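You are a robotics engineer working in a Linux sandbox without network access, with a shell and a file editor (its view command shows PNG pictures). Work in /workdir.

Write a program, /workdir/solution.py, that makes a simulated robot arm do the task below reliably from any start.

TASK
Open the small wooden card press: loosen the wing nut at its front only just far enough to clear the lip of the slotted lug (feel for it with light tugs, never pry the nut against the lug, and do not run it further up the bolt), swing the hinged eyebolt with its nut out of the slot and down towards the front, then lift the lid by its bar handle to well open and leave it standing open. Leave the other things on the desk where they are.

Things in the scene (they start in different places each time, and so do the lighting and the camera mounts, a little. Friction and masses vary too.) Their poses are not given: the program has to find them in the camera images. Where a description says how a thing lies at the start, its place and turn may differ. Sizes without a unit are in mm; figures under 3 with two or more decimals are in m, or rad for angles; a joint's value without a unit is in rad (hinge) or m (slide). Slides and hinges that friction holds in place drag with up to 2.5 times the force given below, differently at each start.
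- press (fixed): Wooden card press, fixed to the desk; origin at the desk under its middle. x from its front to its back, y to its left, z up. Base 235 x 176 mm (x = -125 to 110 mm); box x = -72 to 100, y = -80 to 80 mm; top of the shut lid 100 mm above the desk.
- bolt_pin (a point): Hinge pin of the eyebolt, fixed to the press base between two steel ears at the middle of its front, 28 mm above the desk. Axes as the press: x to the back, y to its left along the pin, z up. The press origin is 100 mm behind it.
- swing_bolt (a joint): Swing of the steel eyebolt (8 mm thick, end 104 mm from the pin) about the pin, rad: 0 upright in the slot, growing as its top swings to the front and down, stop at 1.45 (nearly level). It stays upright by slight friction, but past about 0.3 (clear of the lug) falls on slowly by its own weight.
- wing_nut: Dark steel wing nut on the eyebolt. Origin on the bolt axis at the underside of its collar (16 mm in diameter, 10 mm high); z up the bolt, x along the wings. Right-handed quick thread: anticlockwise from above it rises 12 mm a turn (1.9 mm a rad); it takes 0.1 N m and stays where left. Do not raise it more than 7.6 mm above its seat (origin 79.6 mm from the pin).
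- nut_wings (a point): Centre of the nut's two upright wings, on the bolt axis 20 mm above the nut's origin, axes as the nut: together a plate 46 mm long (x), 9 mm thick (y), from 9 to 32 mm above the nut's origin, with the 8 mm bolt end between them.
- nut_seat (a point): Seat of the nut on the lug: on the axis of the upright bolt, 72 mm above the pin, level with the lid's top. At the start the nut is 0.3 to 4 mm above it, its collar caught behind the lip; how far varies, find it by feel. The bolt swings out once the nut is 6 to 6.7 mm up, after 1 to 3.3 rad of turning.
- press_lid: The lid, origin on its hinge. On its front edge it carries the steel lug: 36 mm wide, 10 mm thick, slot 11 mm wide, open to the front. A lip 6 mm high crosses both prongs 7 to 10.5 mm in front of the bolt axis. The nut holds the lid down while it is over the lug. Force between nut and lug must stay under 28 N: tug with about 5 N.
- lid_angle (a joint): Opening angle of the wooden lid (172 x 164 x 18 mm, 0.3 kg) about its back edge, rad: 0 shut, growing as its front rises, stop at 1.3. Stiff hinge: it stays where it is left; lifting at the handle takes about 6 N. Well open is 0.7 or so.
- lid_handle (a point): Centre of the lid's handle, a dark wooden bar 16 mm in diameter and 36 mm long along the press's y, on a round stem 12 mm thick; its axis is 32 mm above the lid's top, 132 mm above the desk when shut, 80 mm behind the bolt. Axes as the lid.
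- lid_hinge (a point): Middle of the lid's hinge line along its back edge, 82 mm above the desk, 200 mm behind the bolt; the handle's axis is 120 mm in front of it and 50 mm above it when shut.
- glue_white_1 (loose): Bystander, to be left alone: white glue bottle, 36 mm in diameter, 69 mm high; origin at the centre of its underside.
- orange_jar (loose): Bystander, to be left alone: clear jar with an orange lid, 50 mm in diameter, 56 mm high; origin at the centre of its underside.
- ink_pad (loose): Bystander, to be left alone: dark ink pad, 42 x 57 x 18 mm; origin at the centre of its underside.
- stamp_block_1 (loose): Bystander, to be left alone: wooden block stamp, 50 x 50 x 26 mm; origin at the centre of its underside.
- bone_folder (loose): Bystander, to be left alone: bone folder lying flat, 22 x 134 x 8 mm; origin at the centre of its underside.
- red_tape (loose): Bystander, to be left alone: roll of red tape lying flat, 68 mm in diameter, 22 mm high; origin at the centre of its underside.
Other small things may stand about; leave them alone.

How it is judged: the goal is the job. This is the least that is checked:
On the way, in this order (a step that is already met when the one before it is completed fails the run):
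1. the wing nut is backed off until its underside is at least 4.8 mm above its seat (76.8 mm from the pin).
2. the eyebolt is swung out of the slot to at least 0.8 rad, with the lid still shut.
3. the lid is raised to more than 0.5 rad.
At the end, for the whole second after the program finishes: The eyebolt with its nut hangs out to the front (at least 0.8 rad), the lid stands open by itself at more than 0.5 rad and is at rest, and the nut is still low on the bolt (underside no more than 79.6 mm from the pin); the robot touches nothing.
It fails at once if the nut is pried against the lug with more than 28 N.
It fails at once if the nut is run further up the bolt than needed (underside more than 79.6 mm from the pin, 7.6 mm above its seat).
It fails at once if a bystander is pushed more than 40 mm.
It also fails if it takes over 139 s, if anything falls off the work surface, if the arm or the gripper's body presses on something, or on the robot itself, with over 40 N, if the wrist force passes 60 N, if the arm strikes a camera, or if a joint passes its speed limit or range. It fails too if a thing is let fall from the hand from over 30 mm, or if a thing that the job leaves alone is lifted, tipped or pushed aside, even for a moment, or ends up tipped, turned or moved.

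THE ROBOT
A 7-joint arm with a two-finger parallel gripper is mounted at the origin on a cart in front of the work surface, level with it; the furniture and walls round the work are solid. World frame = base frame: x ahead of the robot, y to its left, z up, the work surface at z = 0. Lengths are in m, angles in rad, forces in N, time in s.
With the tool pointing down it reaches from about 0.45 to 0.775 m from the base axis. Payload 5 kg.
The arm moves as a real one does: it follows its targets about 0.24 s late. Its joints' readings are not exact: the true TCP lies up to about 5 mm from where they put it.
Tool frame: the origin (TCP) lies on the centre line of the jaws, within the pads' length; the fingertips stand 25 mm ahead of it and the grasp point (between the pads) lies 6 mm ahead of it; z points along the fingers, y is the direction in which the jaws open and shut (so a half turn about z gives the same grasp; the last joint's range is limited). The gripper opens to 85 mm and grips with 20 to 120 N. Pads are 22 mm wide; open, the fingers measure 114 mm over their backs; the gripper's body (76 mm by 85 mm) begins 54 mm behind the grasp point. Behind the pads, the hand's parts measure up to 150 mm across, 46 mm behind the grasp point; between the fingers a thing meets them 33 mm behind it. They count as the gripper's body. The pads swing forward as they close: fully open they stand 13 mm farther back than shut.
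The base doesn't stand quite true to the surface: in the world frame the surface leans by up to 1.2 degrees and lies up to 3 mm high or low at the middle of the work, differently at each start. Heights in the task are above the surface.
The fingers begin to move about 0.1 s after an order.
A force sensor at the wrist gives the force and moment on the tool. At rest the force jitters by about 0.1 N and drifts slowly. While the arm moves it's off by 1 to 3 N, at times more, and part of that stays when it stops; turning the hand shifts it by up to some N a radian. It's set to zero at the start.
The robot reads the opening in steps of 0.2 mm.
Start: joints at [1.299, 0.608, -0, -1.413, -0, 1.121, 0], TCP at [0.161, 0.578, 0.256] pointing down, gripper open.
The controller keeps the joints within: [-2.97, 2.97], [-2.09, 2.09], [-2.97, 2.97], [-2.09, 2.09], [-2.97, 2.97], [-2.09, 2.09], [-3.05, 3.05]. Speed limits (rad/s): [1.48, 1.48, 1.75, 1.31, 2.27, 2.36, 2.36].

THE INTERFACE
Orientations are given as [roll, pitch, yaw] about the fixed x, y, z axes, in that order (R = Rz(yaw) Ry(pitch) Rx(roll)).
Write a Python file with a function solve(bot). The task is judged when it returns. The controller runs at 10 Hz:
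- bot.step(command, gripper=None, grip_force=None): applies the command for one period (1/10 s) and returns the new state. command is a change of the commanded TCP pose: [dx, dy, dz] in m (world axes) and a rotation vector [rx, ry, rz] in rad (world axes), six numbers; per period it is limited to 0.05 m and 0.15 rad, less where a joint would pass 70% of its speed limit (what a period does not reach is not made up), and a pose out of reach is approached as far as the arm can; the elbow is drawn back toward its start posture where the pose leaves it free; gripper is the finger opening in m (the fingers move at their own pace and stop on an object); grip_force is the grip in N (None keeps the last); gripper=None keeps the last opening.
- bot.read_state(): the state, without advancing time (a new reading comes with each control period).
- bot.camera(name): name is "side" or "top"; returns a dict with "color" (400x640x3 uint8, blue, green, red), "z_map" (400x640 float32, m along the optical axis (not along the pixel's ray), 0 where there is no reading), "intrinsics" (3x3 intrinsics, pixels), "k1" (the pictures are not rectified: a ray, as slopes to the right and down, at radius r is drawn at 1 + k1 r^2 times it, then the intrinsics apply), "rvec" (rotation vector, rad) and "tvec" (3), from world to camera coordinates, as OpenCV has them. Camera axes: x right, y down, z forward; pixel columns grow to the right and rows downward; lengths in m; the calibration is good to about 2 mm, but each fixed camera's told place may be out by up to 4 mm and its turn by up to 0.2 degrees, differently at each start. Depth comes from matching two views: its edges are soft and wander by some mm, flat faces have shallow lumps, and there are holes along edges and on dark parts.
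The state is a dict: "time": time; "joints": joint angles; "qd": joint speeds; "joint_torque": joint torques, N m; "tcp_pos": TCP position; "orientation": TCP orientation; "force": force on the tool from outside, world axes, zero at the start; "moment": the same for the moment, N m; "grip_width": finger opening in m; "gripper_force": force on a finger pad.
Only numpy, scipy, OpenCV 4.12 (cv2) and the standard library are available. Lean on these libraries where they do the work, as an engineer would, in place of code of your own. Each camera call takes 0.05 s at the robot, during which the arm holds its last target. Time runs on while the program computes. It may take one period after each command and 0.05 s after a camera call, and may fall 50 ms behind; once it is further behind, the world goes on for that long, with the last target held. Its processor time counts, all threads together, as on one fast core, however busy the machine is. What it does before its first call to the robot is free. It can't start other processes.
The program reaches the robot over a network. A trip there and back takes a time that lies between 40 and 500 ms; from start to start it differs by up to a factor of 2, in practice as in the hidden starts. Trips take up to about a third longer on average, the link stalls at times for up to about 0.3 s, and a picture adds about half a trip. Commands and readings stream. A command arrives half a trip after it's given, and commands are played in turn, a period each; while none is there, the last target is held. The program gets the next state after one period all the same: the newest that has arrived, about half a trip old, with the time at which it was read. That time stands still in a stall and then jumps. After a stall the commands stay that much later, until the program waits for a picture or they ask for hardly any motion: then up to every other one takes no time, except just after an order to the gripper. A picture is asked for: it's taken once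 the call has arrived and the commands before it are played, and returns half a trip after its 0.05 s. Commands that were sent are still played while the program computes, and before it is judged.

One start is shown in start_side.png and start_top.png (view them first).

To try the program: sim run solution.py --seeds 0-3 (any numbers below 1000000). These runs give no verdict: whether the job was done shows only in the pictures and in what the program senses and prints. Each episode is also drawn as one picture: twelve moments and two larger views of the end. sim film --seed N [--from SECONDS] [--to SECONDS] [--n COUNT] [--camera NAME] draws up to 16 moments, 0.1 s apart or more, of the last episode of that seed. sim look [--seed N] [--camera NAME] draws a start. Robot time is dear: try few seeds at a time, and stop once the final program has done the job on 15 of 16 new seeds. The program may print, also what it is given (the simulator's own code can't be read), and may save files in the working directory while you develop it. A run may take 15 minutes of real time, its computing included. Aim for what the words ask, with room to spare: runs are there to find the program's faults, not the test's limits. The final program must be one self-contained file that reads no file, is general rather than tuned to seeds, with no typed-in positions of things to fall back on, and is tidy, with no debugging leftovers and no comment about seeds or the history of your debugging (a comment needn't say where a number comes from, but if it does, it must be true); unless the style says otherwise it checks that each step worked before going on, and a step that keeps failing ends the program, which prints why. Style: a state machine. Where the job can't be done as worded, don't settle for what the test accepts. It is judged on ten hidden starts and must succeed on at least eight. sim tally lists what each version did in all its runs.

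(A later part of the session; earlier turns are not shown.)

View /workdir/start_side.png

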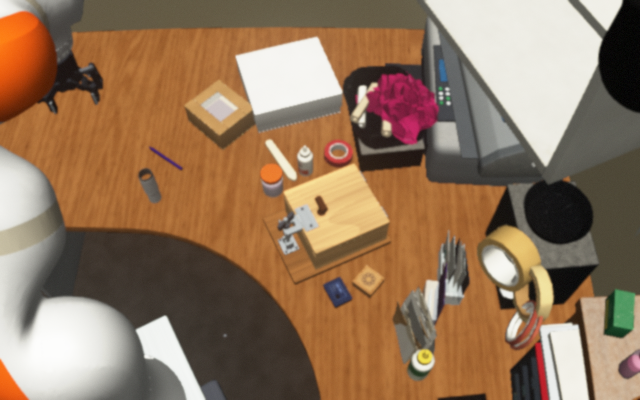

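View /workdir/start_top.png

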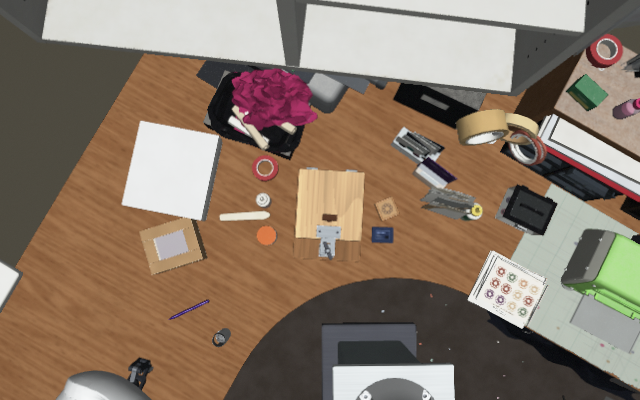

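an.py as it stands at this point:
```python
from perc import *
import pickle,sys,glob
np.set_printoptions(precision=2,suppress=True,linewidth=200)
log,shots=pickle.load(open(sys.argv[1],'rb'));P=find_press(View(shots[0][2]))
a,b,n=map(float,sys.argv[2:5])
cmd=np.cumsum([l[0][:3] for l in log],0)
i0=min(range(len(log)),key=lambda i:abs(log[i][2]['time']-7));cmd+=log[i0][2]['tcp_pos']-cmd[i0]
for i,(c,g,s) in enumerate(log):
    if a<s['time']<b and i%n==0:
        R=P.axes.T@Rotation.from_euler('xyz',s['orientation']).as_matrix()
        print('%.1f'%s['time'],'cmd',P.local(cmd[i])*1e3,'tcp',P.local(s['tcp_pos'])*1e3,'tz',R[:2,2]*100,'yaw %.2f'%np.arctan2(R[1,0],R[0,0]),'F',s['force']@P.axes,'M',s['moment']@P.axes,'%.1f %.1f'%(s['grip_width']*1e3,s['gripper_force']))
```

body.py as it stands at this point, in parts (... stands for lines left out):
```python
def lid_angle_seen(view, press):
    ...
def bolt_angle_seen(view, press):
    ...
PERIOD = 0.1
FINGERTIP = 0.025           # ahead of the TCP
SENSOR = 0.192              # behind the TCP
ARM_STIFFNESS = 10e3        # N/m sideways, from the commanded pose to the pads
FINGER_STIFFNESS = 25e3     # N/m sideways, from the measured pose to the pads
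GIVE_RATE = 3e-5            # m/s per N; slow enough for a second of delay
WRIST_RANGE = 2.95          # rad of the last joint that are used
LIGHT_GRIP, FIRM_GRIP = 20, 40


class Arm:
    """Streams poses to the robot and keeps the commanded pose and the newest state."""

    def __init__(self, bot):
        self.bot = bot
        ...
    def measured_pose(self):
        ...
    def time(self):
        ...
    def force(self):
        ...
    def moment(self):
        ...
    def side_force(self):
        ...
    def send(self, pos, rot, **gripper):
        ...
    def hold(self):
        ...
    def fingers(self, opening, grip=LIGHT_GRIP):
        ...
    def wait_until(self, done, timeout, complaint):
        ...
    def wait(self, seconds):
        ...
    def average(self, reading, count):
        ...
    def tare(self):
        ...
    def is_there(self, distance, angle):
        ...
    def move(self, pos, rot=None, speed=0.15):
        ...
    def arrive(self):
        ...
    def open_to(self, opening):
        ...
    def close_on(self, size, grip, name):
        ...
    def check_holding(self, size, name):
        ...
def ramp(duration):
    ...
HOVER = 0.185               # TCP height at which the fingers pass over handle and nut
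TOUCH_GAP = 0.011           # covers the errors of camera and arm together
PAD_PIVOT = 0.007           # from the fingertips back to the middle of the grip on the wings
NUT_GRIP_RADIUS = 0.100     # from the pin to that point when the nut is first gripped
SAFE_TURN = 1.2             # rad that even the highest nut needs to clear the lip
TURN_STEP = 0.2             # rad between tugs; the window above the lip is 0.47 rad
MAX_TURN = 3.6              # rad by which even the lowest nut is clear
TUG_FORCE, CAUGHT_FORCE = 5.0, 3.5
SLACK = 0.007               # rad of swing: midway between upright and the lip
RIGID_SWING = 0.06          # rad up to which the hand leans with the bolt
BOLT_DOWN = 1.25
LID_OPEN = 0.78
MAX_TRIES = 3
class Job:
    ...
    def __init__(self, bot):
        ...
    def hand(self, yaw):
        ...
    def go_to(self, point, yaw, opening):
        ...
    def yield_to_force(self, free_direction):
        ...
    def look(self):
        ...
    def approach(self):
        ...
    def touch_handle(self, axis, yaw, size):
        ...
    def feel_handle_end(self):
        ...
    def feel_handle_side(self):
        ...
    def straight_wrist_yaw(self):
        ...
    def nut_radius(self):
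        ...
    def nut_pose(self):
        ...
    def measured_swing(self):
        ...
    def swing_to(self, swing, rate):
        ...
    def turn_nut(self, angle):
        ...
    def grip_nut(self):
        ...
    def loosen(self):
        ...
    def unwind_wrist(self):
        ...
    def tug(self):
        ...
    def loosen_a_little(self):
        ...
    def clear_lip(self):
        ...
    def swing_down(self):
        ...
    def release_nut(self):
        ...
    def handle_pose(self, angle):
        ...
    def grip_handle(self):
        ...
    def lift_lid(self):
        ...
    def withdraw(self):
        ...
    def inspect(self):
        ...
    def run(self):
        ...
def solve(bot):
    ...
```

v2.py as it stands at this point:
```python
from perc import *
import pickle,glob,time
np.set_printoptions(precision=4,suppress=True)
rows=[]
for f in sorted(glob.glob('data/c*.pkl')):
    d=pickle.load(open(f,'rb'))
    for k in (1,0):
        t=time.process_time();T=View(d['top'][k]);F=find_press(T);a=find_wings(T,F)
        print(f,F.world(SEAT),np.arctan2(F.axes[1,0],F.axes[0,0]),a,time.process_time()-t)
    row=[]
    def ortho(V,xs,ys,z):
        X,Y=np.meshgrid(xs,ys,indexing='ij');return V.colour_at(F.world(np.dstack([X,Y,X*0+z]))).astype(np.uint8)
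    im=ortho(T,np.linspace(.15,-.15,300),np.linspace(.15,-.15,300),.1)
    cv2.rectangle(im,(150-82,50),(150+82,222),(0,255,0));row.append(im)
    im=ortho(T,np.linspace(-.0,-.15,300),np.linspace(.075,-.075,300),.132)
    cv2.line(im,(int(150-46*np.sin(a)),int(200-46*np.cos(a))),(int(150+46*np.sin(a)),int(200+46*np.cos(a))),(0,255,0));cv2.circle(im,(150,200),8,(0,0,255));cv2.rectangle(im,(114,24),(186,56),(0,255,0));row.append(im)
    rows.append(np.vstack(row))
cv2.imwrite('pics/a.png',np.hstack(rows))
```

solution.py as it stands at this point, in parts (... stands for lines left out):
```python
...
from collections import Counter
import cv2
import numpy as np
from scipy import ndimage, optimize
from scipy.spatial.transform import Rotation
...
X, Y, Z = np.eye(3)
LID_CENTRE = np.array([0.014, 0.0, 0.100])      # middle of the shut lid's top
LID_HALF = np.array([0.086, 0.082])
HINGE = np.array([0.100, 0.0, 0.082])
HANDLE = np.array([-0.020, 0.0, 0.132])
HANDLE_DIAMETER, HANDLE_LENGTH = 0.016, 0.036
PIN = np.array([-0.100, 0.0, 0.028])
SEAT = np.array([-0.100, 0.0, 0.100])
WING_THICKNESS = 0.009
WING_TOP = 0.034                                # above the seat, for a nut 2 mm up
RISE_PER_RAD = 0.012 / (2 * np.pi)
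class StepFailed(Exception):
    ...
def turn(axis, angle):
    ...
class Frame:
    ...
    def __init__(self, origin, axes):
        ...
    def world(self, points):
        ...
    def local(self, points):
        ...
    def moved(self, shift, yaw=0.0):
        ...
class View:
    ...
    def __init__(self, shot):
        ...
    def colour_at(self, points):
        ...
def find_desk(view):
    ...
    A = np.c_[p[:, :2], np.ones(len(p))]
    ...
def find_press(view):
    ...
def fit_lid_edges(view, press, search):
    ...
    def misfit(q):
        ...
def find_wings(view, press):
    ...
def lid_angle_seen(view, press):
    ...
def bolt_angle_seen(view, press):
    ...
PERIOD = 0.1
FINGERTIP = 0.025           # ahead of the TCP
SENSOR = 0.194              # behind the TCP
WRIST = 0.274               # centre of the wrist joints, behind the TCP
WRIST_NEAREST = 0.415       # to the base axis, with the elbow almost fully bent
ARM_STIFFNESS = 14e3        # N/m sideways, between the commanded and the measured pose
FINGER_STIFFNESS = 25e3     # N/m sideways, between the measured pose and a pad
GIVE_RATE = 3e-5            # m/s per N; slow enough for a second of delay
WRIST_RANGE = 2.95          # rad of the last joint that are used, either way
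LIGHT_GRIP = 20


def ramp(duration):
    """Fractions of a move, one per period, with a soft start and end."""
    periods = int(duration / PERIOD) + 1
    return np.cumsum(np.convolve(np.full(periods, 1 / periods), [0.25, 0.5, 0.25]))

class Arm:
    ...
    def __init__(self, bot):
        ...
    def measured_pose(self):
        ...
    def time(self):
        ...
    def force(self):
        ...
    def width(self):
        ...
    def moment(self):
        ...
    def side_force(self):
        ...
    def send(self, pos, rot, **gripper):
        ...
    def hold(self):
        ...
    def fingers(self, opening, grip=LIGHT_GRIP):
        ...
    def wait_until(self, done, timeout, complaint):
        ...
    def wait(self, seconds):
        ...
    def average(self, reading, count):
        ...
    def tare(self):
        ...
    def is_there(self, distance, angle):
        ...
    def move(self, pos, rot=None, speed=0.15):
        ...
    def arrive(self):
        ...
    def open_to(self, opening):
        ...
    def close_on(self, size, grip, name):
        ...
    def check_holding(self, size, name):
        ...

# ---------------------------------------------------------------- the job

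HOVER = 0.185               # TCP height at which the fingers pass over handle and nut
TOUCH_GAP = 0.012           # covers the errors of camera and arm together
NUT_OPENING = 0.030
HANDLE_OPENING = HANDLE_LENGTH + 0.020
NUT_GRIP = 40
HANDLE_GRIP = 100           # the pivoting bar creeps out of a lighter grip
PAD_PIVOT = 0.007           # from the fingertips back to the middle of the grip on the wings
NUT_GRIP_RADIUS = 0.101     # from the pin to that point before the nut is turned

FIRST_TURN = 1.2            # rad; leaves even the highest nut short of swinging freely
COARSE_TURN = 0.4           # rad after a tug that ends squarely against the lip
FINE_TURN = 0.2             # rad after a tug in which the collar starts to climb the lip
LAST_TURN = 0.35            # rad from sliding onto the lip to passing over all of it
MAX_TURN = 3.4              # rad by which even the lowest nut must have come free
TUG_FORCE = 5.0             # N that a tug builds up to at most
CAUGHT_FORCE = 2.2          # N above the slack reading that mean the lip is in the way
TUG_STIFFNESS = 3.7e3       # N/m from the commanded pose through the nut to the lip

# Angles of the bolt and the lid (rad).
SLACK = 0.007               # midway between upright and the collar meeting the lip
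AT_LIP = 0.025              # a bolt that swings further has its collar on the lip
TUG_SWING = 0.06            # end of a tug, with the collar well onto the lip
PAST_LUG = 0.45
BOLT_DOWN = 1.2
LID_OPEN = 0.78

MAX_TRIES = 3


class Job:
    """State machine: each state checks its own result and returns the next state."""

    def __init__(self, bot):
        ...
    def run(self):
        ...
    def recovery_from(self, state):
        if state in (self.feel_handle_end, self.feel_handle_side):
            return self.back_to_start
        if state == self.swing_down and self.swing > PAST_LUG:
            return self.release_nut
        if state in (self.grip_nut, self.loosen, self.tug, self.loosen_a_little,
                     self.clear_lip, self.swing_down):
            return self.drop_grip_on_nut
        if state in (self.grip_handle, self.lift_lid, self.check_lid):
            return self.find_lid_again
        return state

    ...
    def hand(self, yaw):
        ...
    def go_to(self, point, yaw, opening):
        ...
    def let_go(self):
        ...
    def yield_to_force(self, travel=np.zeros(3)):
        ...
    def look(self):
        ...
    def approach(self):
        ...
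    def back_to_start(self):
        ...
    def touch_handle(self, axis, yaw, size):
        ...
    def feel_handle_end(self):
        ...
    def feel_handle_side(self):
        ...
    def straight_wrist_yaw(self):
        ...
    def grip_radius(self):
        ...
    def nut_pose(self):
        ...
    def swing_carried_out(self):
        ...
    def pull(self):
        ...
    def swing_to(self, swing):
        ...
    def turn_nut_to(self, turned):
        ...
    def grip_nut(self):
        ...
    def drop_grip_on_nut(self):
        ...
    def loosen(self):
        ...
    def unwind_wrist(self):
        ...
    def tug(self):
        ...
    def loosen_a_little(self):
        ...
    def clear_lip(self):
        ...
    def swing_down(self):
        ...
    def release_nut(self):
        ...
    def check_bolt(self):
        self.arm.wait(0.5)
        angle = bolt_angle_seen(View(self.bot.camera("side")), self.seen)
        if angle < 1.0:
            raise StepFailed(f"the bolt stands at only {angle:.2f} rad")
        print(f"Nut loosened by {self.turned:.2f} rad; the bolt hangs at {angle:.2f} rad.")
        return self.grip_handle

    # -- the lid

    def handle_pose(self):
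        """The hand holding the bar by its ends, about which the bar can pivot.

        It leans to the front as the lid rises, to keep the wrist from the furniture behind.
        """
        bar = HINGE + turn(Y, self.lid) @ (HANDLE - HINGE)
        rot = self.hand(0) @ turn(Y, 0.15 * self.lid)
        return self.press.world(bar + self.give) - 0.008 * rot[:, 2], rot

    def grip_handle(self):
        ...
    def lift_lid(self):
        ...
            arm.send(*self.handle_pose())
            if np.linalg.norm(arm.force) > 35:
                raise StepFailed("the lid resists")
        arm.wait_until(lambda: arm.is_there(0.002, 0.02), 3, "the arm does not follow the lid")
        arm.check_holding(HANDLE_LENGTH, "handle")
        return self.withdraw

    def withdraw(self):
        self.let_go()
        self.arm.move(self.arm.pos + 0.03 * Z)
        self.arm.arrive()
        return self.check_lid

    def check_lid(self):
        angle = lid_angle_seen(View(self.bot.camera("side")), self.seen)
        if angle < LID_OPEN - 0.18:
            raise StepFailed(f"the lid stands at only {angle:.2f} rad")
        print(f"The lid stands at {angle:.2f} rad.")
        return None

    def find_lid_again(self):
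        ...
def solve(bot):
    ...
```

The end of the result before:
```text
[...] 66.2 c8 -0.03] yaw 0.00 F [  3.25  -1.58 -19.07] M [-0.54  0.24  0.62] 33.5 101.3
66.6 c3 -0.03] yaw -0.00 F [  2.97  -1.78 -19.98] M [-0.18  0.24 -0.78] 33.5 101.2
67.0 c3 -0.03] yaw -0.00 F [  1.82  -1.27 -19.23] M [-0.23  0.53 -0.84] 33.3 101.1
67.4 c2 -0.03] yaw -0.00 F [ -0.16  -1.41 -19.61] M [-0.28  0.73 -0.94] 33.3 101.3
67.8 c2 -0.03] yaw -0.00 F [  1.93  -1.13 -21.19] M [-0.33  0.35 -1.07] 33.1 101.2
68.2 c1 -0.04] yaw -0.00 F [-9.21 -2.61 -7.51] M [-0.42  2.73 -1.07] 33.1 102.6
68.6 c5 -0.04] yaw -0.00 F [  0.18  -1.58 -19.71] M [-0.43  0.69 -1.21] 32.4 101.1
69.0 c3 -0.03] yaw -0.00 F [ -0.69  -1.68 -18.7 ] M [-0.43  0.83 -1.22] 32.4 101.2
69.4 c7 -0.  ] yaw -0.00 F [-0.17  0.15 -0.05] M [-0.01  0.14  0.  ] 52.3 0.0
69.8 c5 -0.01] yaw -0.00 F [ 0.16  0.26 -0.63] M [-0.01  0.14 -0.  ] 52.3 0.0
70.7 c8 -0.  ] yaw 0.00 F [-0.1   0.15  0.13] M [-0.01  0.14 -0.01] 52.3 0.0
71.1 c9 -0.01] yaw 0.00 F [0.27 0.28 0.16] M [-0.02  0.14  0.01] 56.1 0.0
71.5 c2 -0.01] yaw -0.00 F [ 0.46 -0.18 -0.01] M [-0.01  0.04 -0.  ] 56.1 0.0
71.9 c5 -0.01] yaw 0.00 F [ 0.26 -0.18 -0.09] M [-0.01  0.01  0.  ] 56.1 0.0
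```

```bash
cd /workdir; python - <<'E'
s=open('solution.py').read()
def rep(a,b):
    global s
    assert s.count(a)==1,a
    s=s.replace(a,b)
rep("LIGHT_GRIP = 20\n","LIGHT_GRIP, FIRM_GRIP = 20, 40\n")
rep("WING_THICKNESS, NUT_GRIP)","WING_THICKNESS, FIRM_GRIP)")
rep("NUT_GRIP = 40\nHANDLE_GRIP = 100           # the pivoting bar creeps out of a lighter grip\n","")
rep("LID_OPEN = 0.78\n","LID_OPEN = 0.75\nLID_STROKE = 0.38           # lifted in one grip\nLEAN_FROM, LEAN_TO = 0.31, 0.02     # of the hand, to the front, over a stroke\n")
a=s.index("    def handle_pose");b=s.index("    def withdraw")
s=s[:a]+'''    def handle_pose(self, lean):
        """The hand holding the bar by its ends and leaning to the front."""
        bar = HINGE + turn(Y, self.lid) @ (HANDLE - HINGE)
        rot = self.hand(0) @ turn(Y, lean)
        return self.press.world(bar + self.give) - 0.010 * rot[:, 2], rot

    def reach_handle(self):
        self.give = np.zeros(3)
        self.go_to(self.press.local(self.handle_pose(0)[0]), 0, HANDLE_OPENING)
        return self.grip_handle

    def grip_handle(self):
        arm = self.arm
        arm.open_to(HANDLE_OPENING)
        arm.move(*self.handle_pose(LEAN_FROM))
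        arm.close_on(HANDLE_LENGTH, FIRM_GRIP, "handle")
        return self.lift_lid

    def lift_lid(self):
        """One stroke, the hand turning with the lid so that the bar stays put in the pads.

        The hand never leans back, which would take the wrist to the furniture behind.
        """
        arm, start = self.arm, self.lid
        stroke = min(LID_OPEN - start, LID_STROKE)
        for s in ramp(abs(stroke) / 0.15):
            self.lid = start + s * stroke
            travel = turn(Y, self.lid) @ np.cross(Y, HANDLE - HINGE)
            self.yield_to_force(travel / np.linalg.norm(travel))
            arm.send(*self.handle_pose(LEAN_FROM + s * (LEAN_TO - LEAN_FROM)))
            if np.linalg.norm(arm.force) > 35:
                raise StepFailed("the lid resists")
        arm.wait_until(lambda: arm.is_there(0.002, 0.02), 3, "the arm does not follow the lid")
        arm.check_holding(HANDLE_LENGTH, "handle")
        return self.grip_handle if self.lid < LID_OPEN - 0.03 else self.withdraw

'''+s[b:]
rep('''{angle:.2f} rad.")
        return self.grip_handle''','''{angle:.2f} rad.")
        return self.reach_handle''')
rep('''self.seen)
        return self.grip_handle''','''self.seen)
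        return self.reach_handle''')
rep("(self.grip_handle, self.lift_lid, self.check_lid)","(self.reach_handle, self.grip_handle, self.lift_lid, self.check_lid)")
rep("self.arm.move(self.arm.pos + 0.03 * Z)","self.arm.move(self.arm.pos + 0.02 * (Z - self.press.axes[:, 0]))")
rep("angle < LID_OPEN - 0.18","angle < LID_OPEN - 0.12")
rep("# Angles of the bolt and the lid (rad).","# Angles of the bolt, the lid and the hand (rad).")
open('solution.py','w').write(s)
E
cat solution.py dbg.py logwrap.py > exp.py; sim run exp.py --seeds 102; python an.py $(ls logs/*|tail -1) 59 76 5 | cut -c1-6,68-; python - <<'E'
import pickle,glob
log,_=pickle.load(open(sorted(glob.glob('/workdir/logs/*'))[-1],'rb'));print(min(l[2]['joints'][3] for l in log if l[2]['time']>59))
E
```

```text
seed 102: ran (81.14 s)
  peaks (forces smoothed over 0.04 s; joint_speed as a share of its limit): {'wrist_N': 24.48, 'joint_speed': 0.4}
  printed:
    Press found; the nut's wings stand at 1.18 rad.
      wings 1.18 r 0.470
      t21 offset [-4.1 -5.5 -3.7] peak 18
      t28 grip_nut peak 4 give [-0.  -0.   0.1] 
      t31 loosen peak 2 give [ 0.  -0.1  0.2] Mz -0.10
      t32 tug a=2.38 slack 0.9 rise 2.6 x 1.7 Fy 0.4
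      t36 tug a=2.78 slack 0.9 rise 2.6 x 1.8 Fy 1.6
      t41 tug a=3.18 slack 1.0 rise 1.6 x 5.3 Fy 2.2
      t44 clear_lip peak 4 give [0.  0.4 0.2] Mz -0.10
      t54 swing_down peak 12 give [-0.5  0.6  0.6] FINAL h=6.74 lip pull 3.1 pad 19..37 q4 -1.99
    Nut loosened by 2.35 rad; the bolt hangs at 1.47 rad.
    lift_lid failed (try 1 of 3): the jaws do not hold the handle
      t76 lift_lid peak 20 give [-0.2 -0.1  0.3] 
    The lid stands at 0.78 rad.
    The press is open.
    /workdir/logs/015_1813.pkl
seed 102 drawn, picture: /workdir/pics/film_28_102.png
1 run
59.5 c1 -0.  ] yaw 0.00 F [-0.06  0.65 -0.52] M [-0.02  0.01  0.  ] 56.1 0.0
60.0 c1 -0.01] yaw 0.00 F [ 0.05 -0.3  -0.88] M [-0.02  0.   -0.01] 56.1 0.0
60.5 c-0.] yaw 0.00 F [-0.11  0.18 -0.01] M [-0.01 -0.   -0.  ] 56.1 0.0
61.0 c-0.] yaw -0.00 F [-0.17  0.12 -0.09] M [-0.02  0.01 -0.  ] 56.1 0.0
61.5 c-0.] yaw -0.00 F [ 0.04  0.06 -0.16] M [-0.02 -0.01  0.01] 56.1 0.0
62.0 c1 -0.  ] yaw -0.00 F [-0.09  0.06 -0.01] M [-0.02  0.   -0.  ] 40.1 0.0
62.5 c-0.] yaw -0.00 F [-1.19 -0.29  3.64] M [-0.11  0.23 -0.05] 35.5 24.0
63.0 c  -0.01] yaw -0.00 F [-4.03 -0.54 13.36] M [-0.16  0.81 -0.03] 33.9 98.0
63.5 c4 -0.02] yaw -0.00 F [ -0.02   0.1  -10.83] M [-0.03  0.27 -0.04] 33.7 100.2
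64.0 c2 -0.03] yaw 0.00 F [  1.94  -0.91 -16.09] M [-0.39  0.4   0.2 ] 33.7 100.7
64.5 c1 -0.03] yaw 0.00 F [  4.26  -0.82 -17.69] M [-0.49 -0.04  0.39] 33.7 101.1
65.0 c2 -0.03] yaw 0.00 F [  4.1   -1.13 -19.33] M [-0.52  0.02  0.34] 33.7 101.2
65.5 c1 -0.03] yaw 0.00 F [  4.86  -1.33 -20.72] M [-0.07 -0.28 -0.52] 33.7 101.3
66.0 c5 -0.04] yaw 0.00 F [  1.21  -1.91 -19.23] M [-0.52  0.66  0.56] 33.5 101.4
66.5 c7 -0.04] yaw 0.00 F [  1.47  -1.48 -18.69] M [-0.54  0.55  0.7 ] 33.5 101.2
67.0 c3 -0.03] yaw -0.00 F [  1.82  -1.27 -19.23] M [-0.23  0.53 -0.84] 33.3 101.1
67.5 c  -0.04] yaw -0.00 F [ -3.04  -1.68 -16.3 ] M [-0.29  1.48 -0.94] 33.3 101.7
68.0 c7 -0.04] yaw -0.00 F [ -3.75  -2.76 -14.45] M [-0.37  1.61 -1.07] 33.1 101.9
68.5 c7 -0.04] yaw -0.00 F [  0.99  -1.94 -20.65] M [-0.43  0.5  -1.22] 32.4 101.1
69.0 c3 -0.03] yaw -0.00 F [ -0.69  -1.68 -18.7 ] M [-0.43  0.83 -1.22] 32.4 101.2
69.5 c7 -0.  ] yaw -0.00 F [-0.16  0.14 -0.04] M [-0.01  0.13 -0.  ] 52.3 0.0
70.0 c6 -0.01] yaw -0.00 F [-0.93 -0.02 -0.48] M [-0.02  0.14  0.  ] 52.3 0.0
71.0 c8 -0.01] yaw -0.00 F [-0.13  0.18 -0.08] M [-0.02  0.13  0.  ] 52.3 0.0
71.5 c2 -0.01] yaw -0.00 F [ 0.46 -0.18 -0.01] M [-0.01  0.04 -0.  ] 56.1 0.0
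72.0 c7 -0.01] yaw -0.00 F [-0.57 -0.56 -0.1 ] M [-0.01  0.   -0.01] 56.1 0.0
72.5 c1 -0.  ] yaw -0.00 F [-0.01 -0.03 -0.15] M [-0.01 -0.    0.01] 56.1 0.0
73.0 c  -0.01] yaw 0.00 F [0.01 0.16 0.08] M [-0.01  0.    0.  ] 56.1 0.0
73.5 c1 -0.  ] yaw -0.00 F [0.01 0.1  0.06] M [-0.01  0.   -0.  ] 56.1 0.0
74.0 c3 -0.03] yaw -0.00 F [0.48 0.17 0.36] M [-0.01  0.08  0.01] 56.1 0.0
74.5 c8 -0.  ] yaw 0.00 F [-0.16  0.36  0.17] M [-0.02  0.12  0.01] 38.1 0.0
75.0 c6 -0.05] yaw -0.00 F [-6.1  -4.28 14.11] M [-0.99  1.09 -0.15] 33.9 97.9
75.5 c2 -0.05] yaw -0.00 F [-12.44  -4.43  10.21] M [-1.04  2.43 -0.14] 33.9 98.2
76.0 c5 -0.06] yaw -0.00 F [-16.58  -4.6   10.94] M [-1.01  3.74 -0.15] 33.9 98.2
-1.6848113289479993
Traceback (most recent call last):
  File "<stdin>", line 7, in <module>
  File "<stdin>", line 4, in rep
AssertionError: WING_THICKNESS, NUT_GRIP)
```

```bash
cd /workdir; cat > ed.py <<'E'
s=open('solution.py').read()
def rep(a,b):
    global s
    assert s.count(a)==1,a
    s=s.replace(a,b)
rep("\nLIGHT_GRIP = 20\n","\nLIGHT_GRIP, FIRM_GRIP = 20, 40\n")
rep("WING_THICKNESS, NUT_GRIP","WING_THICKNESS, FIRM_GRIP")
rep("NUT_GRIP = 40\nHANDLE_GRIP = 100           # the pivoting bar creeps out of a lighter grip\n","")
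rep("LID_OPEN = 0.78\n","LID_OPEN = 0.75\nLID_STROKE = 0.38           # lifted in one grip\nLEAN_FROM = 0.31            # of the hand, to the front, at the start of a stroke\nLEAN_TO = 0.02              # and at its end\n")
a=s.index("    def handle_pose");b=s.index("    def withdraw")
s=s[:a]+'''    def handle_pose(self, lean):
        """The hand holding the bar by its ends and leaning to the front."""
        bar = HINGE + turn(Y, self.lid) @ (HANDLE - HINGE)
        rot = self.hand(0) @ turn(Y, lean)
        return self.press.world(bar + self.give) - 0.010 * rot[:, 2], rot

    def reach_handle(self):
        self.give = np.zeros(3)
        self.go_to(self.press.local(self.handle_pose(0)[0]), 0, HANDLE_OPENING)
        return self.grip_handle

    def grip_handle(self):
        arm = self.arm
        arm.open_to(HANDLE_OPENING)
        arm.move(*self.handle_pose(LEAN_FROM))
        arm.arrive()
        arm.close_on(HANDLE_LENGTH, FIRM_GRIP, "handle")
        return self.lift_lid

    def lift_lid(self):
        """One stroke, the hand turning with the lid: a pivoting bar creeps out of the pads.

        The hand never leans back, which would take the wrist to the furniture behind.
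        """
        arm, start = self.arm, self.lid
        stroke = min(LID_OPEN - start, LID_STROKE)
        for s in ramp(abs(stroke) / 0.15):
            self.lid = start + s * stroke
            travel = turn(Y, self.lid) @ np.cross(Y, HANDLE - HINGE)
            self.yield_to_force(travel / np.linalg.norm(travel))
            arm.send(*self.handle_pose(LEAN_FROM + s * (LEAN_TO - LEAN_FROM)))
            if np.linalg.norm(arm.force) > 35:
                raise StepFailed("the lid resists")
        arm.wait_until(lambda: arm.is_there(0.002, 0.02), 3, "the arm does not follow the lid")
        arm.check_holding(HANDLE_LENGTH, "handle")
        return self.grip_handle if self.lid < LID_OPEN - 0.03 else self.withdraw

'''+s[b:]
rep('''{angle:.2f} rad.")
        return self.grip_handle''','''{angle:.2f} rad.")
        return self.reach_handle''')
rep('''self.seen)
        return self.grip_handle''','''self.seen)
        return self.reach_handle''')
rep("(self.grip_handle, self.lift_lid, self.check_lid)","(self.reach_handle, self.grip_handle, self.lift_lid, self.check_lid)")
rep("self.arm.move(self.arm.pos + 0.03 * Z)","self.arm.move(self.arm.pos + 0.02 * (Z - self.press.axes[:, 0]))")
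rep("angle < LID_OPEN - 0.18","angle < LID_OPEN - 0.12")
rep("# Angles of the bolt and the lid (rad).","# Angles of the bolt, the lid and the hand (rad).")
open('solution.py','w').write(s)
E
python ed.py && cat solution.py dbg.py logwrap.py > exp.py && sim run exp.py --seeds 102 && python an.py $(ls logs/*|tail -1) 61 78 5 | cut -c1-6,68- && python - <<'E'
import pickle,glob
log,_=pickle.load(open(sorted(glob.glob('/workdir/logs/*'))[-1],'rb'));print(min(l[2]['joints'][3] for l in log if l[2]['time']>59))
E
```

```text
seed 102: ran (78.35 s)
  peaks (forces smoothed over 0.04 s; joint_speed as a share of its limit): {'wrist_N': 17.55, 'joint_speed': 0.5}
  printed:
    Press found; the nut's wings stand at 1.18 rad.
      wings 1.18 r 0.470
      t21 offset [-4.1 -5.5 -3.7] peak 18
      t28 grip_nut peak 4 give [-0.  -0.   0.1] 
      t31 loosen peak 2 give [ 0.  -0.1  0.2] Mz -0.10
      t32 tug a=2.38 slack 0.9 rise 2.6 x 1.7 Fy 0.4
      t36 tug a=2.78 slack 0.9 rise 2.6 x 1.8 Fy 1.6
      t41 tug a=3.18 slack 1.0 rise 1.6 x 5.3 Fy 2.2
      t44 clear_lip peak 4 give [0.  0.4 0.2] Mz -0.10
      t54 swing_down peak 12 give [-0.5  0.6  0.6] FINAL h=6.74 lip pull 3.1 pad 19..37 q4 -1.99
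    Nut loosened by 2.35 rad; the bolt hangs at 1.47 rad.
      t67 lift_lid peak 10 give [-0.  0. -0.] 
      t73 lift_lid peak 14 give [-0.3 -0.1  0.4] 
    The lid stands at 0.73 rad.
    The press is open.
    /workdir/logs/016_1857.pkl
seed 102 drawn, picture: /workdir/pics/film_29_102.png
1 run
61.5 c8 -0.  ] yaw -0.00 F [ 0.45 -0.07 -0.11] M [-0.02 -0.02  0.01] 56.1 0.0
62.0 c3 -0.19] yaw -0.00 F [-1.17 -0.52 -0.17] M [-0.02  0.29 -0.  ] 56.1 0.0
62.5 c5 -0.01] yaw -0.00 F [-0.07 -0.08  0.04] M [-0.01  0.34 -0.  ] 56.1 0.0
63.0 c -0. ] yaw 0.00 F [-0.05  0.04  0.15] M [-0.01  0.35  0.  ] 41.0 0.0
63.5 c1  0.  ] yaw -0.00 F [-0.8   1.56  1.05] M [0.28 0.41 0.08] 36.1 1.3
64.0 c1  0.01] yaw 0.00 F [-4.86  1.11  8.86] M [0.24 0.73 0.05] 35.0 38.8
64.5 c8 -0.01] yaw 0.00 F [-0.11  2.   -7.47] M [0.37 0.73 0.07] 35.0 40.6
65.0 c3 -0.01] yaw 0.00 F [-1.83  1.1  -8.31] M [0.27 1.04 0.01] 35.0 40.6
65.5 c1 -0.03] yaw -0.00 F [-4.86  0.14 -8.37] M [ 0.13  1.59 -0.03] 35.0 40.7
66.0 c5 -0.04] yaw -0.00 F [-6.86 -1.06 -7.15] M [-0.15  1.96  0.02] 35.0 40.8
66.5 c8 -0.04] yaw -0.00 F [-8.51 -0.97 -4.99] M [-0.26  2.16 -0.19] 35.0 40.9
67.0 c  -0.04] yaw -0.00 F [-7.94 -1.89 -4.46] M [-0.45  2.03  0.07] 35.0 40.9
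67.5 c7 -0.01] yaw -0.00 F [ 0.01  0.24 -0.08] M [-0.01  0.01 -0.  ] 44.7 0.0
68.0 c2 -0.  ] yaw 0.00 F [ 0.11 -0.06 -0.1 ] M [-0.02  0.02 -0.  ] 56.1 0.0
68.5 c5 -0.19] yaw -0.00 F [-0.84 -0.31  0.07] M [-0.02  0.28 -0.01] 56.1 0.0
69.0 c6 -0.01] yaw 0.00 F [ 0.03  0.24 -0.33] M [-0.02  0.34 -0.01] 56.1 0.0
69.5 c -0. ] yaw -0.00 F [-0.08  0.23 -0.03] M [-0.01  0.34  0.  ] 41.2 0.0
70.0 c  -0.03] yaw -0.00 F [-0.97 -2.12  1.57] M [-0.45  0.41 -0.15] 36.1 1.4
70.5 c9 -0.03] yaw -0.00 F [-4.85 -2.25  7.88] M [-0.55  0.8  -0.21] 35.0 38.9
71.0 c4 -0.03] yaw -0.00 F [-7.15 -0.77 -1.94] M [-0.19  1.77 -0.11] 35.0 40.1
71.5 c6 -0.04] yaw -0.00 F [-10.03  -1.53   0.49] M [-0.26  2.32 -0.13] 35.0 40.4
72.0 c2 -0.05] yaw -0.00 F [-12.69  -2.54   2.06] M [-0.39  2.77 -0.13] 35.0 40.6
72.5 c9 -0.06] yaw -0.00 F [-11.64  -3.04   1.79] M [-0.56  2.71  0.03] 35.0 40.5
73.0 c4 -0.05] yaw -0.00 F [-10.71  -2.5    0.06] M [-0.63  2.37 -0.2 ] 35.0 40.2
73.5 c  -0.05] yaw -0.00 F [-8.19 -3.1  -2.47] M [-0.66  2.03 -0.16] 35.0 40.0
74.0 c 0.  ] yaw -0.00 F [0.03 0.09 0.05] M [-0.02  0.03 -0.01] 54.5 0.0
74.5 c0.01] yaw -0.00 F [-0.19  0.14  0.01] M [-0.02  0.03 -0.  ] 55.0 0.0
75.0 c9 -0.01] yaw -0.00 F [ 0.26 -0.18  0.19] M [-0.02  0.02 -0.  ] 55.0 0.0
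75.5 c1 -0.  ] yaw -0.00 F [0.7  0.39 0.03] M [-0.01  0.01  0.  ] 55.0 0.0
76.0 c1 -0.01] yaw 0.00 F [-0.43  0.13  0.86] M [-0.02  0.03  0.01] 55.0 0.0
-1.9539713203059104
```

```bash
cd /workdir; sim run solution.py --seeds 200-207 | grep -v drawn
```

```text
seed 200: ran (88.73 s)
  peaks (forces smoothed over 0.04 s; joint_speed as a share of its limit): {'wrist_N': 19.71, 'joint_speed': 0.43}
  printed:
    Press found; the nut's wings stand at 1.44 rad.
    Nut loosened by 2.15 rad; the bolt hangs at 1.45 rad.
    The lid stands at 0.72 rad.
    The press is open.
seed 201: ran (81.75 s)
  peaks (forces smoothed over 0.04 s; joint_speed as a share of its limit): {'wrist_N': 18.32, 'joint_speed': 0.48}
  printed:
    Press found; the nut's wings stand at 1.18 rad.
    Nut loosened by 2.35 rad; the bolt hangs at 1.37 rad.
    The lid stands at 0.73 rad.
    The press is open.
seed 202: ran (91.2 s)
  peaks (forces smoothed over 0.04 s; joint_speed as a share of its limit): {'wrist_N': 19.02, 'joint_speed': 0.5}
  printed:
    Press found; the nut's wings stand at 0.89 rad.
    Nut loosened by 2.75 rad; the bolt hangs at 1.41 rad.
    The lid stands at 0.74 rad.
    The press is open.
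seed 203: ran (107.72 s)
  peaks (forces smoothed over 0.04 s; joint_speed as a share of its limit): {'wrist_N': 23.45, 'joint_speed': 0.49}
  printed:
    Press found; the nut's wings stand at 0.13 rad.
    Nut loosened by 3.35 rad; the bolt hangs at 1.41 rad.
    The lid stands at 0.73 rad.
    The press is open.
seed 204: ran (85.07 s)
  peaks (forces smoothed over 0.04 s; joint_speed as a share of its limit): {'wrist_N': 22.35, 'joint_speed': 0.49}
  printed:
    Press found; the nut's wings stand at 0.84 rad.
    Nut loosened by 2.75 rad; the bolt hangs at 1.39 rad.
    The lid stands at 0.73 rad.
    The press is open.
seed 205: ran (99.42 s)
  peaks (forces smoothed over 0.04 s; joint_speed as a share of its limit): {'wrist_N': 24.29, 'joint_speed': 0.49}
  printed:
    Press found; the nut's wings stand at 0.89 rad.
    Nut loosened by 2.75 rad; the bolt hangs at 1.44 rad.
    The lid stands at 0.74 rad.
    The press is open.
seed 206: ran (83.88 s)
  peaks (forces smoothed over 0.04 s; joint_speed as a share of its limit): {'wrist_N': 20.45, 'joint_speed': 0.5}
  printed:
    Press found; the nut's wings stand at 1.49 rad.
    Nut loosened by 2.15 rad; the bolt hangs at 1.36 rad.
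    The lid stands at 0.72 rad.
    The press is open.
seed 207: ran (98.83 s)
  peaks (forces smoothed over 0.04 s; joint_speed as a share of its limit): {'wrist_N': 20.76, 'joint_speed': 0.5}
  printed:
    Press found; the nut's wings stand at 0.50 rad.
    Nut loosened by 3.15 rad; the bolt hangs at 1.45 rad.
    The lid stands at 0.73 rad.
    The press is open.
8 run
```

```bash
cd /workdir; sim run solution.py --seeds 208-215 | grep -v drawn; sim tally; python - <<'E'
import cv2,glob,numpy as np
fs=[sorted(glob.glob('pics/film_*_%d.png'%s))[-1] for s in range(200,216)]
ims=[cv2.imread(f)[780:1080,750:1150] for f in fs]
cv2.imwrite('pics/a.png',np.vstack([np.hstack(ims[i:i+4]) for i in range(0,16,4)]))
E
awk 'length>100' solution.py; sed -n '/the job$/,/^class Job/p' solution.py
```

View /workdir/pics/a.png

```text
seed 208: ran (84.4 s)
  peaks (forces smoothed over 0.04 s; joint_speed as a share of its limit): {'wrist_N': 20.43, 'joint_speed': 0.51}
  printed:
    Press found; the nut's wings stand at 1.36 rad.
    Nut loosened by 2.15 rad; the bolt hangs at 1.41 rad.
    The lid stands at 0.72 rad.
    The press is open.
seed 209: ran (90.23 s)
  peaks (forces smoothed over 0.04 s; joint_speed as a share of its limit): {'wrist_N': 25.55, 'joint_speed': 0.44}
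  printed:
    Press found; the nut's wings stand at 1.73 rad.
    Nut loosened by 1.95 rad; the bolt hangs at 1.43 rad.
    The lid stands at 0.72 rad.
    The press is open.
seed 210: ran (92.1 s)
  peaks (forces smoothed over 0.04 s; joint_speed as a share of its limit): {'wrist_N': 28.31, 'joint_speed': 0.5}
  printed:
    Press found; the nut's wings stand at 1.02 rad.
    Nut loosened by 2.55 rad; the bolt hangs at 1.34 rad.
    The lid stands at 0.74 rad.
    The press is open.
seed 211: ran (78.08 s)
  peaks (forces smoothed over 0.04 s; joint_speed as a share of its limit): {'wrist_N': 25.15, 'joint_speed': 0.49}
  printed:
    Press found; the nut's wings stand at 1.96 rad.
    Nut loosened by 1.55 rad; the bolt hangs at 1.40 rad.
    The lid stands at 0.75 rad.
    The press is open.
seed 212: ran (84.8 s)
  peaks (forces smoothed over 0.04 s; joint_speed as a share of its limit): {'wrist_N': 19.66, 'joint_speed': 0.5}
  printed:
    Press found; the nut's wings stand at 0.79 rad.
    Nut loosened by 2.75 rad; the bolt hangs at 1.41 rad.
    The lid stands at 0.72 rad.
    The press is open.
seed 213: ran (88.43 s)
  peaks (forces smoothed over 0.04 s; joint_speed as a share of its limit): {'wrist_N': 22.46, 'joint_speed': 0.5}
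  printed:
    Press found; the nut's wings stand at 1.18 rad.
    Nut loosened by 2.35 rad; the bolt hangs at 1.47 rad.
    The lid stands at 0.74 rad.
    The press is open.
seed 214: ran (89.61 s)
  peaks (forces smoothed over 0.04 s; joint_speed as a share of its limit): {'wrist_N': 20.0, 'joint_speed': 0.48}
  printed:
    Press found; the nut's wings stand at 0.71 rad.
    Nut loosened by 2.95 rad; the bolt hangs at 1.43 rad.
    The lid stands at 0.72 rad.
    The press is open.
seed 215: ran (104.82 s)
  peaks (forces smoothed over 0.04 s; joint_speed as a share of its limit): {'wrist_N': 19.29, 'joint_speed': 0.48}
  printed:
    Press found; the nut's wings stand at 0.29 rad.
    Nut loosened by 3.35 rad; the bolt hangs at 1.37 rad.
    The lid stands at 0.70 rad.
    The press is open.
8 run
version 1, probe.py: 6 runs, on seeds 0-5; peak wrist force 0 N, highest fall 0 mm, largest shift of a thing to be left alone 0 mm
version 2, exp.py: 2 runs, on seeds 2-3; peak wrist force 60 N, highest fall 0 mm, largest shift of a thing to be left alone 0 mm
version 3, exp.py: 1 runs, on seeds 0; peak wrist force 21 N, highest fall 0 mm, largest shift of a thing to be left alone 0 mm
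version 4, exp.py: 1 runs, on seeds 0; peak wrist force 21 N, highest fall 0 mm, largest shift of a thing to be left alone 0 mm
version 5, exp.py: 3 runs, on seeds 1-3; peak wrist force 27 N, highest fall 0 mm, largest shift of a thing to be left alone 0 mm
version 6, exp.py: 4 runs, on seeds 3-6; peak wrist force 26 N, highest fall 0 mm, largest shift of a thing to be left alone 0 mm
version 7, exp.py: 4 runs, on seeds 3-6; peak wrist force 26 N, highest fall 0 mm, largest shift of a thing to be left alone 0 mm
version 8, exp.py: 1 runs, on seeds 5; peak wrist force 22 N, highest fall 0 mm, largest shift of a thing to be left alone 0 mm
version 9, solution.py: 4 runs, on seeds 100-103; peak wrist force 22 N, highest fall 0 mm, largest shift of a thing to be left alone 0 mm
version 10, exp.py: 2 runs, on seeds 102; peak wrist force 24 N, highest fall 0 mm, largest shift of a thing to be left alone 0 mm
version 11, exp.py: 1 runs, on seeds 102; peak wrist force 18 N, highest fall 0 mm, largest shift of a thing to be left alone 0 mm
version 12, solution.py as it stands: 16 runs, on seeds 200-215; peak wrist force 28 N, highest fall 0 mm, largest shift of a thing to be left alone 0 mm
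# ---------------------------------------------------------------- the job

HOVER = 0.185               # TCP height at which the fingers pass over handle and nut
TOUCH_GAP = 0.012           # covers the errors of camera and arm together
NUT_OPENING = 0.030
HANDLE_OPENING = HANDLE_LENGTH + 0.020
PAD_PIVOT = 0.007           # from the fingertips back to the middle of the grip on the wings
NUT_GRIP_RADIUS = 0.101     # from the pin to that point before the nut is turned

FIRST_TURN = 1.2            # rad; leaves even the highest nut short of swinging freely
COARSE_TURN = 0.4           # rad after a tug that ends squarely against the lip
FINE_TURN = 0.2             # rad after a tug in which the collar starts to climb the lip
LAST_TURN = 0.35            # rad from sliding onto the lip to passing over all of it
MAX_TURN = 3.4              # rad by which even the lowest nut must have come free
TUG_FORCE = 5.0             # N that a tug builds up to at most
CAUGHT_FORCE = 2.2          # N above the slack reading that mean the lip is in the way
TUG_STIFFNESS = 3.7e3       # N/m from the commanded pose through the nut to the lip

# Angles of the bolt, the lid and the hand (rad).
SLACK = 0.007               # midway between upright and the collar meeting the lip
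AT_LIP = 0.025              # a bolt that swings further has its collar on the lip
TUG_SWING = 0.06            # end of a tug, with the collar well onto the lip
PAST_LUG = 0.45
BOLT_DOWN = 1.2
LID_OPEN = 0.75
LID_STROKE = 0.38           # lifted in one grip
LEAN_FROM = 0.31            # of the hand, to the front, at the start of a stroke
LEAN_TO = 0.02              # and at its end

MAX_TRIES = 3


class Job:
```

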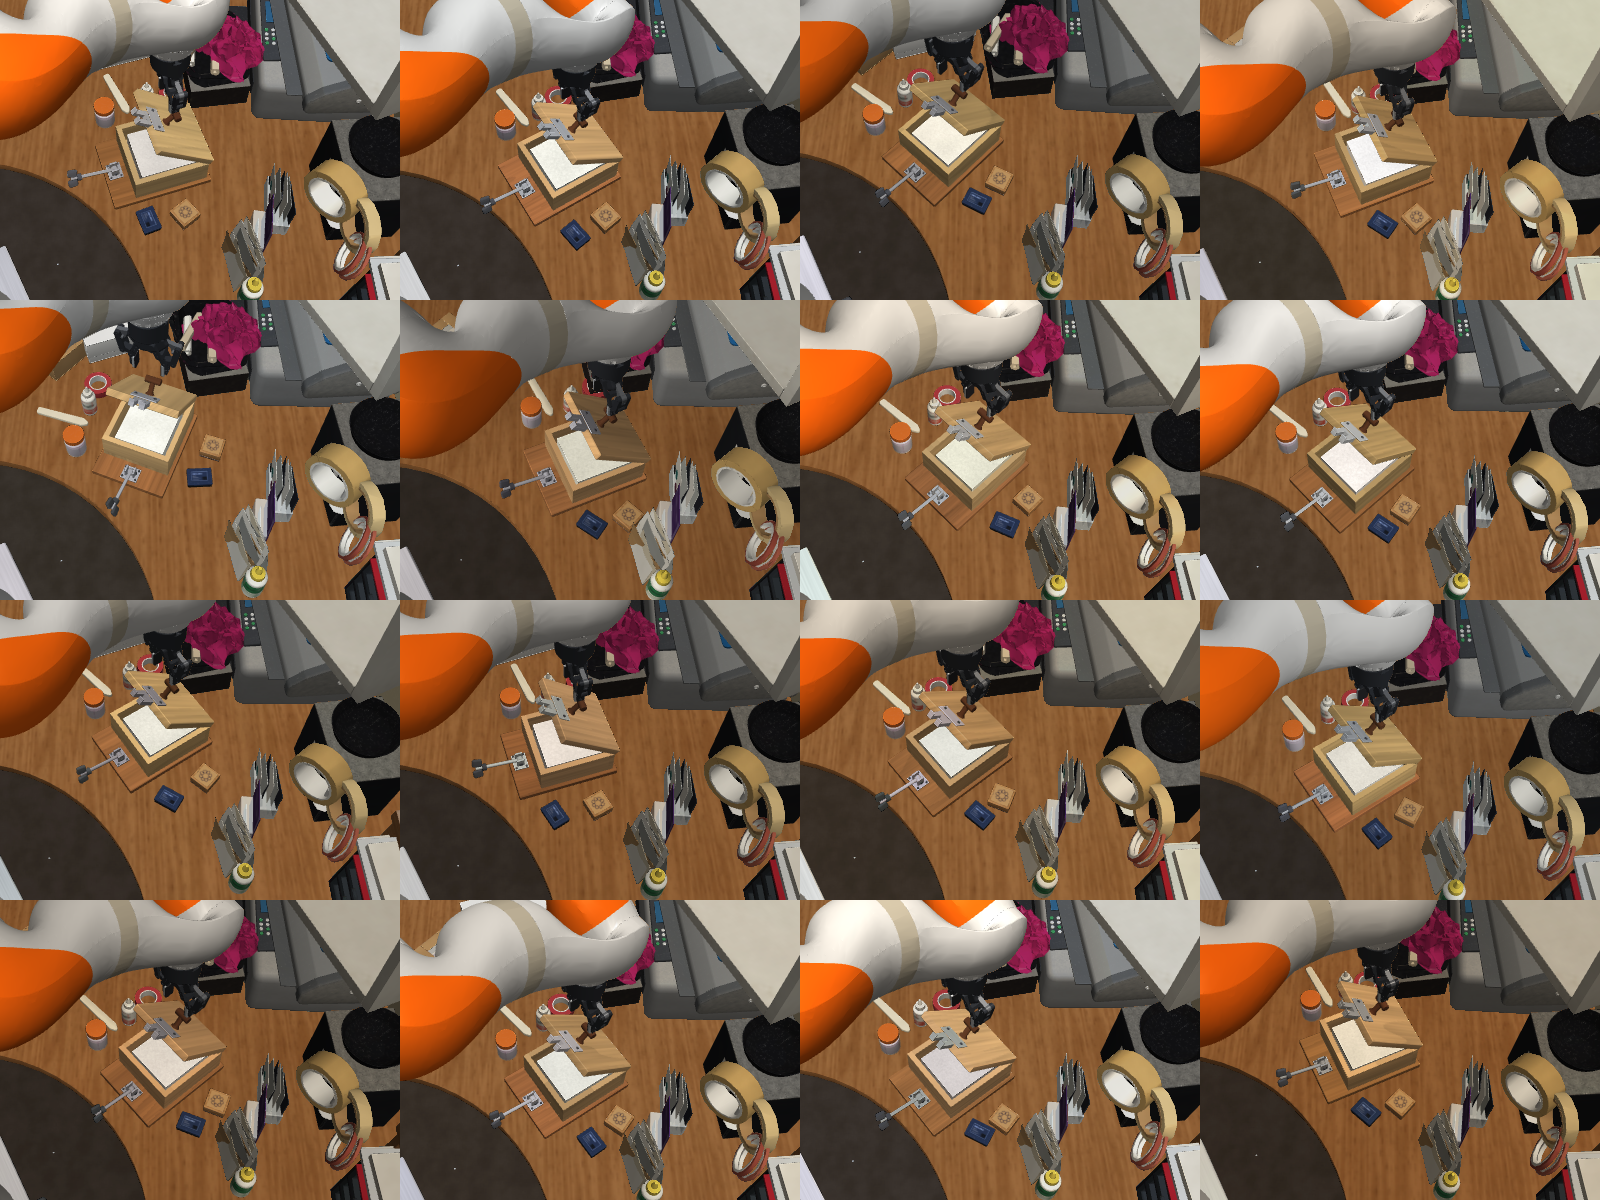

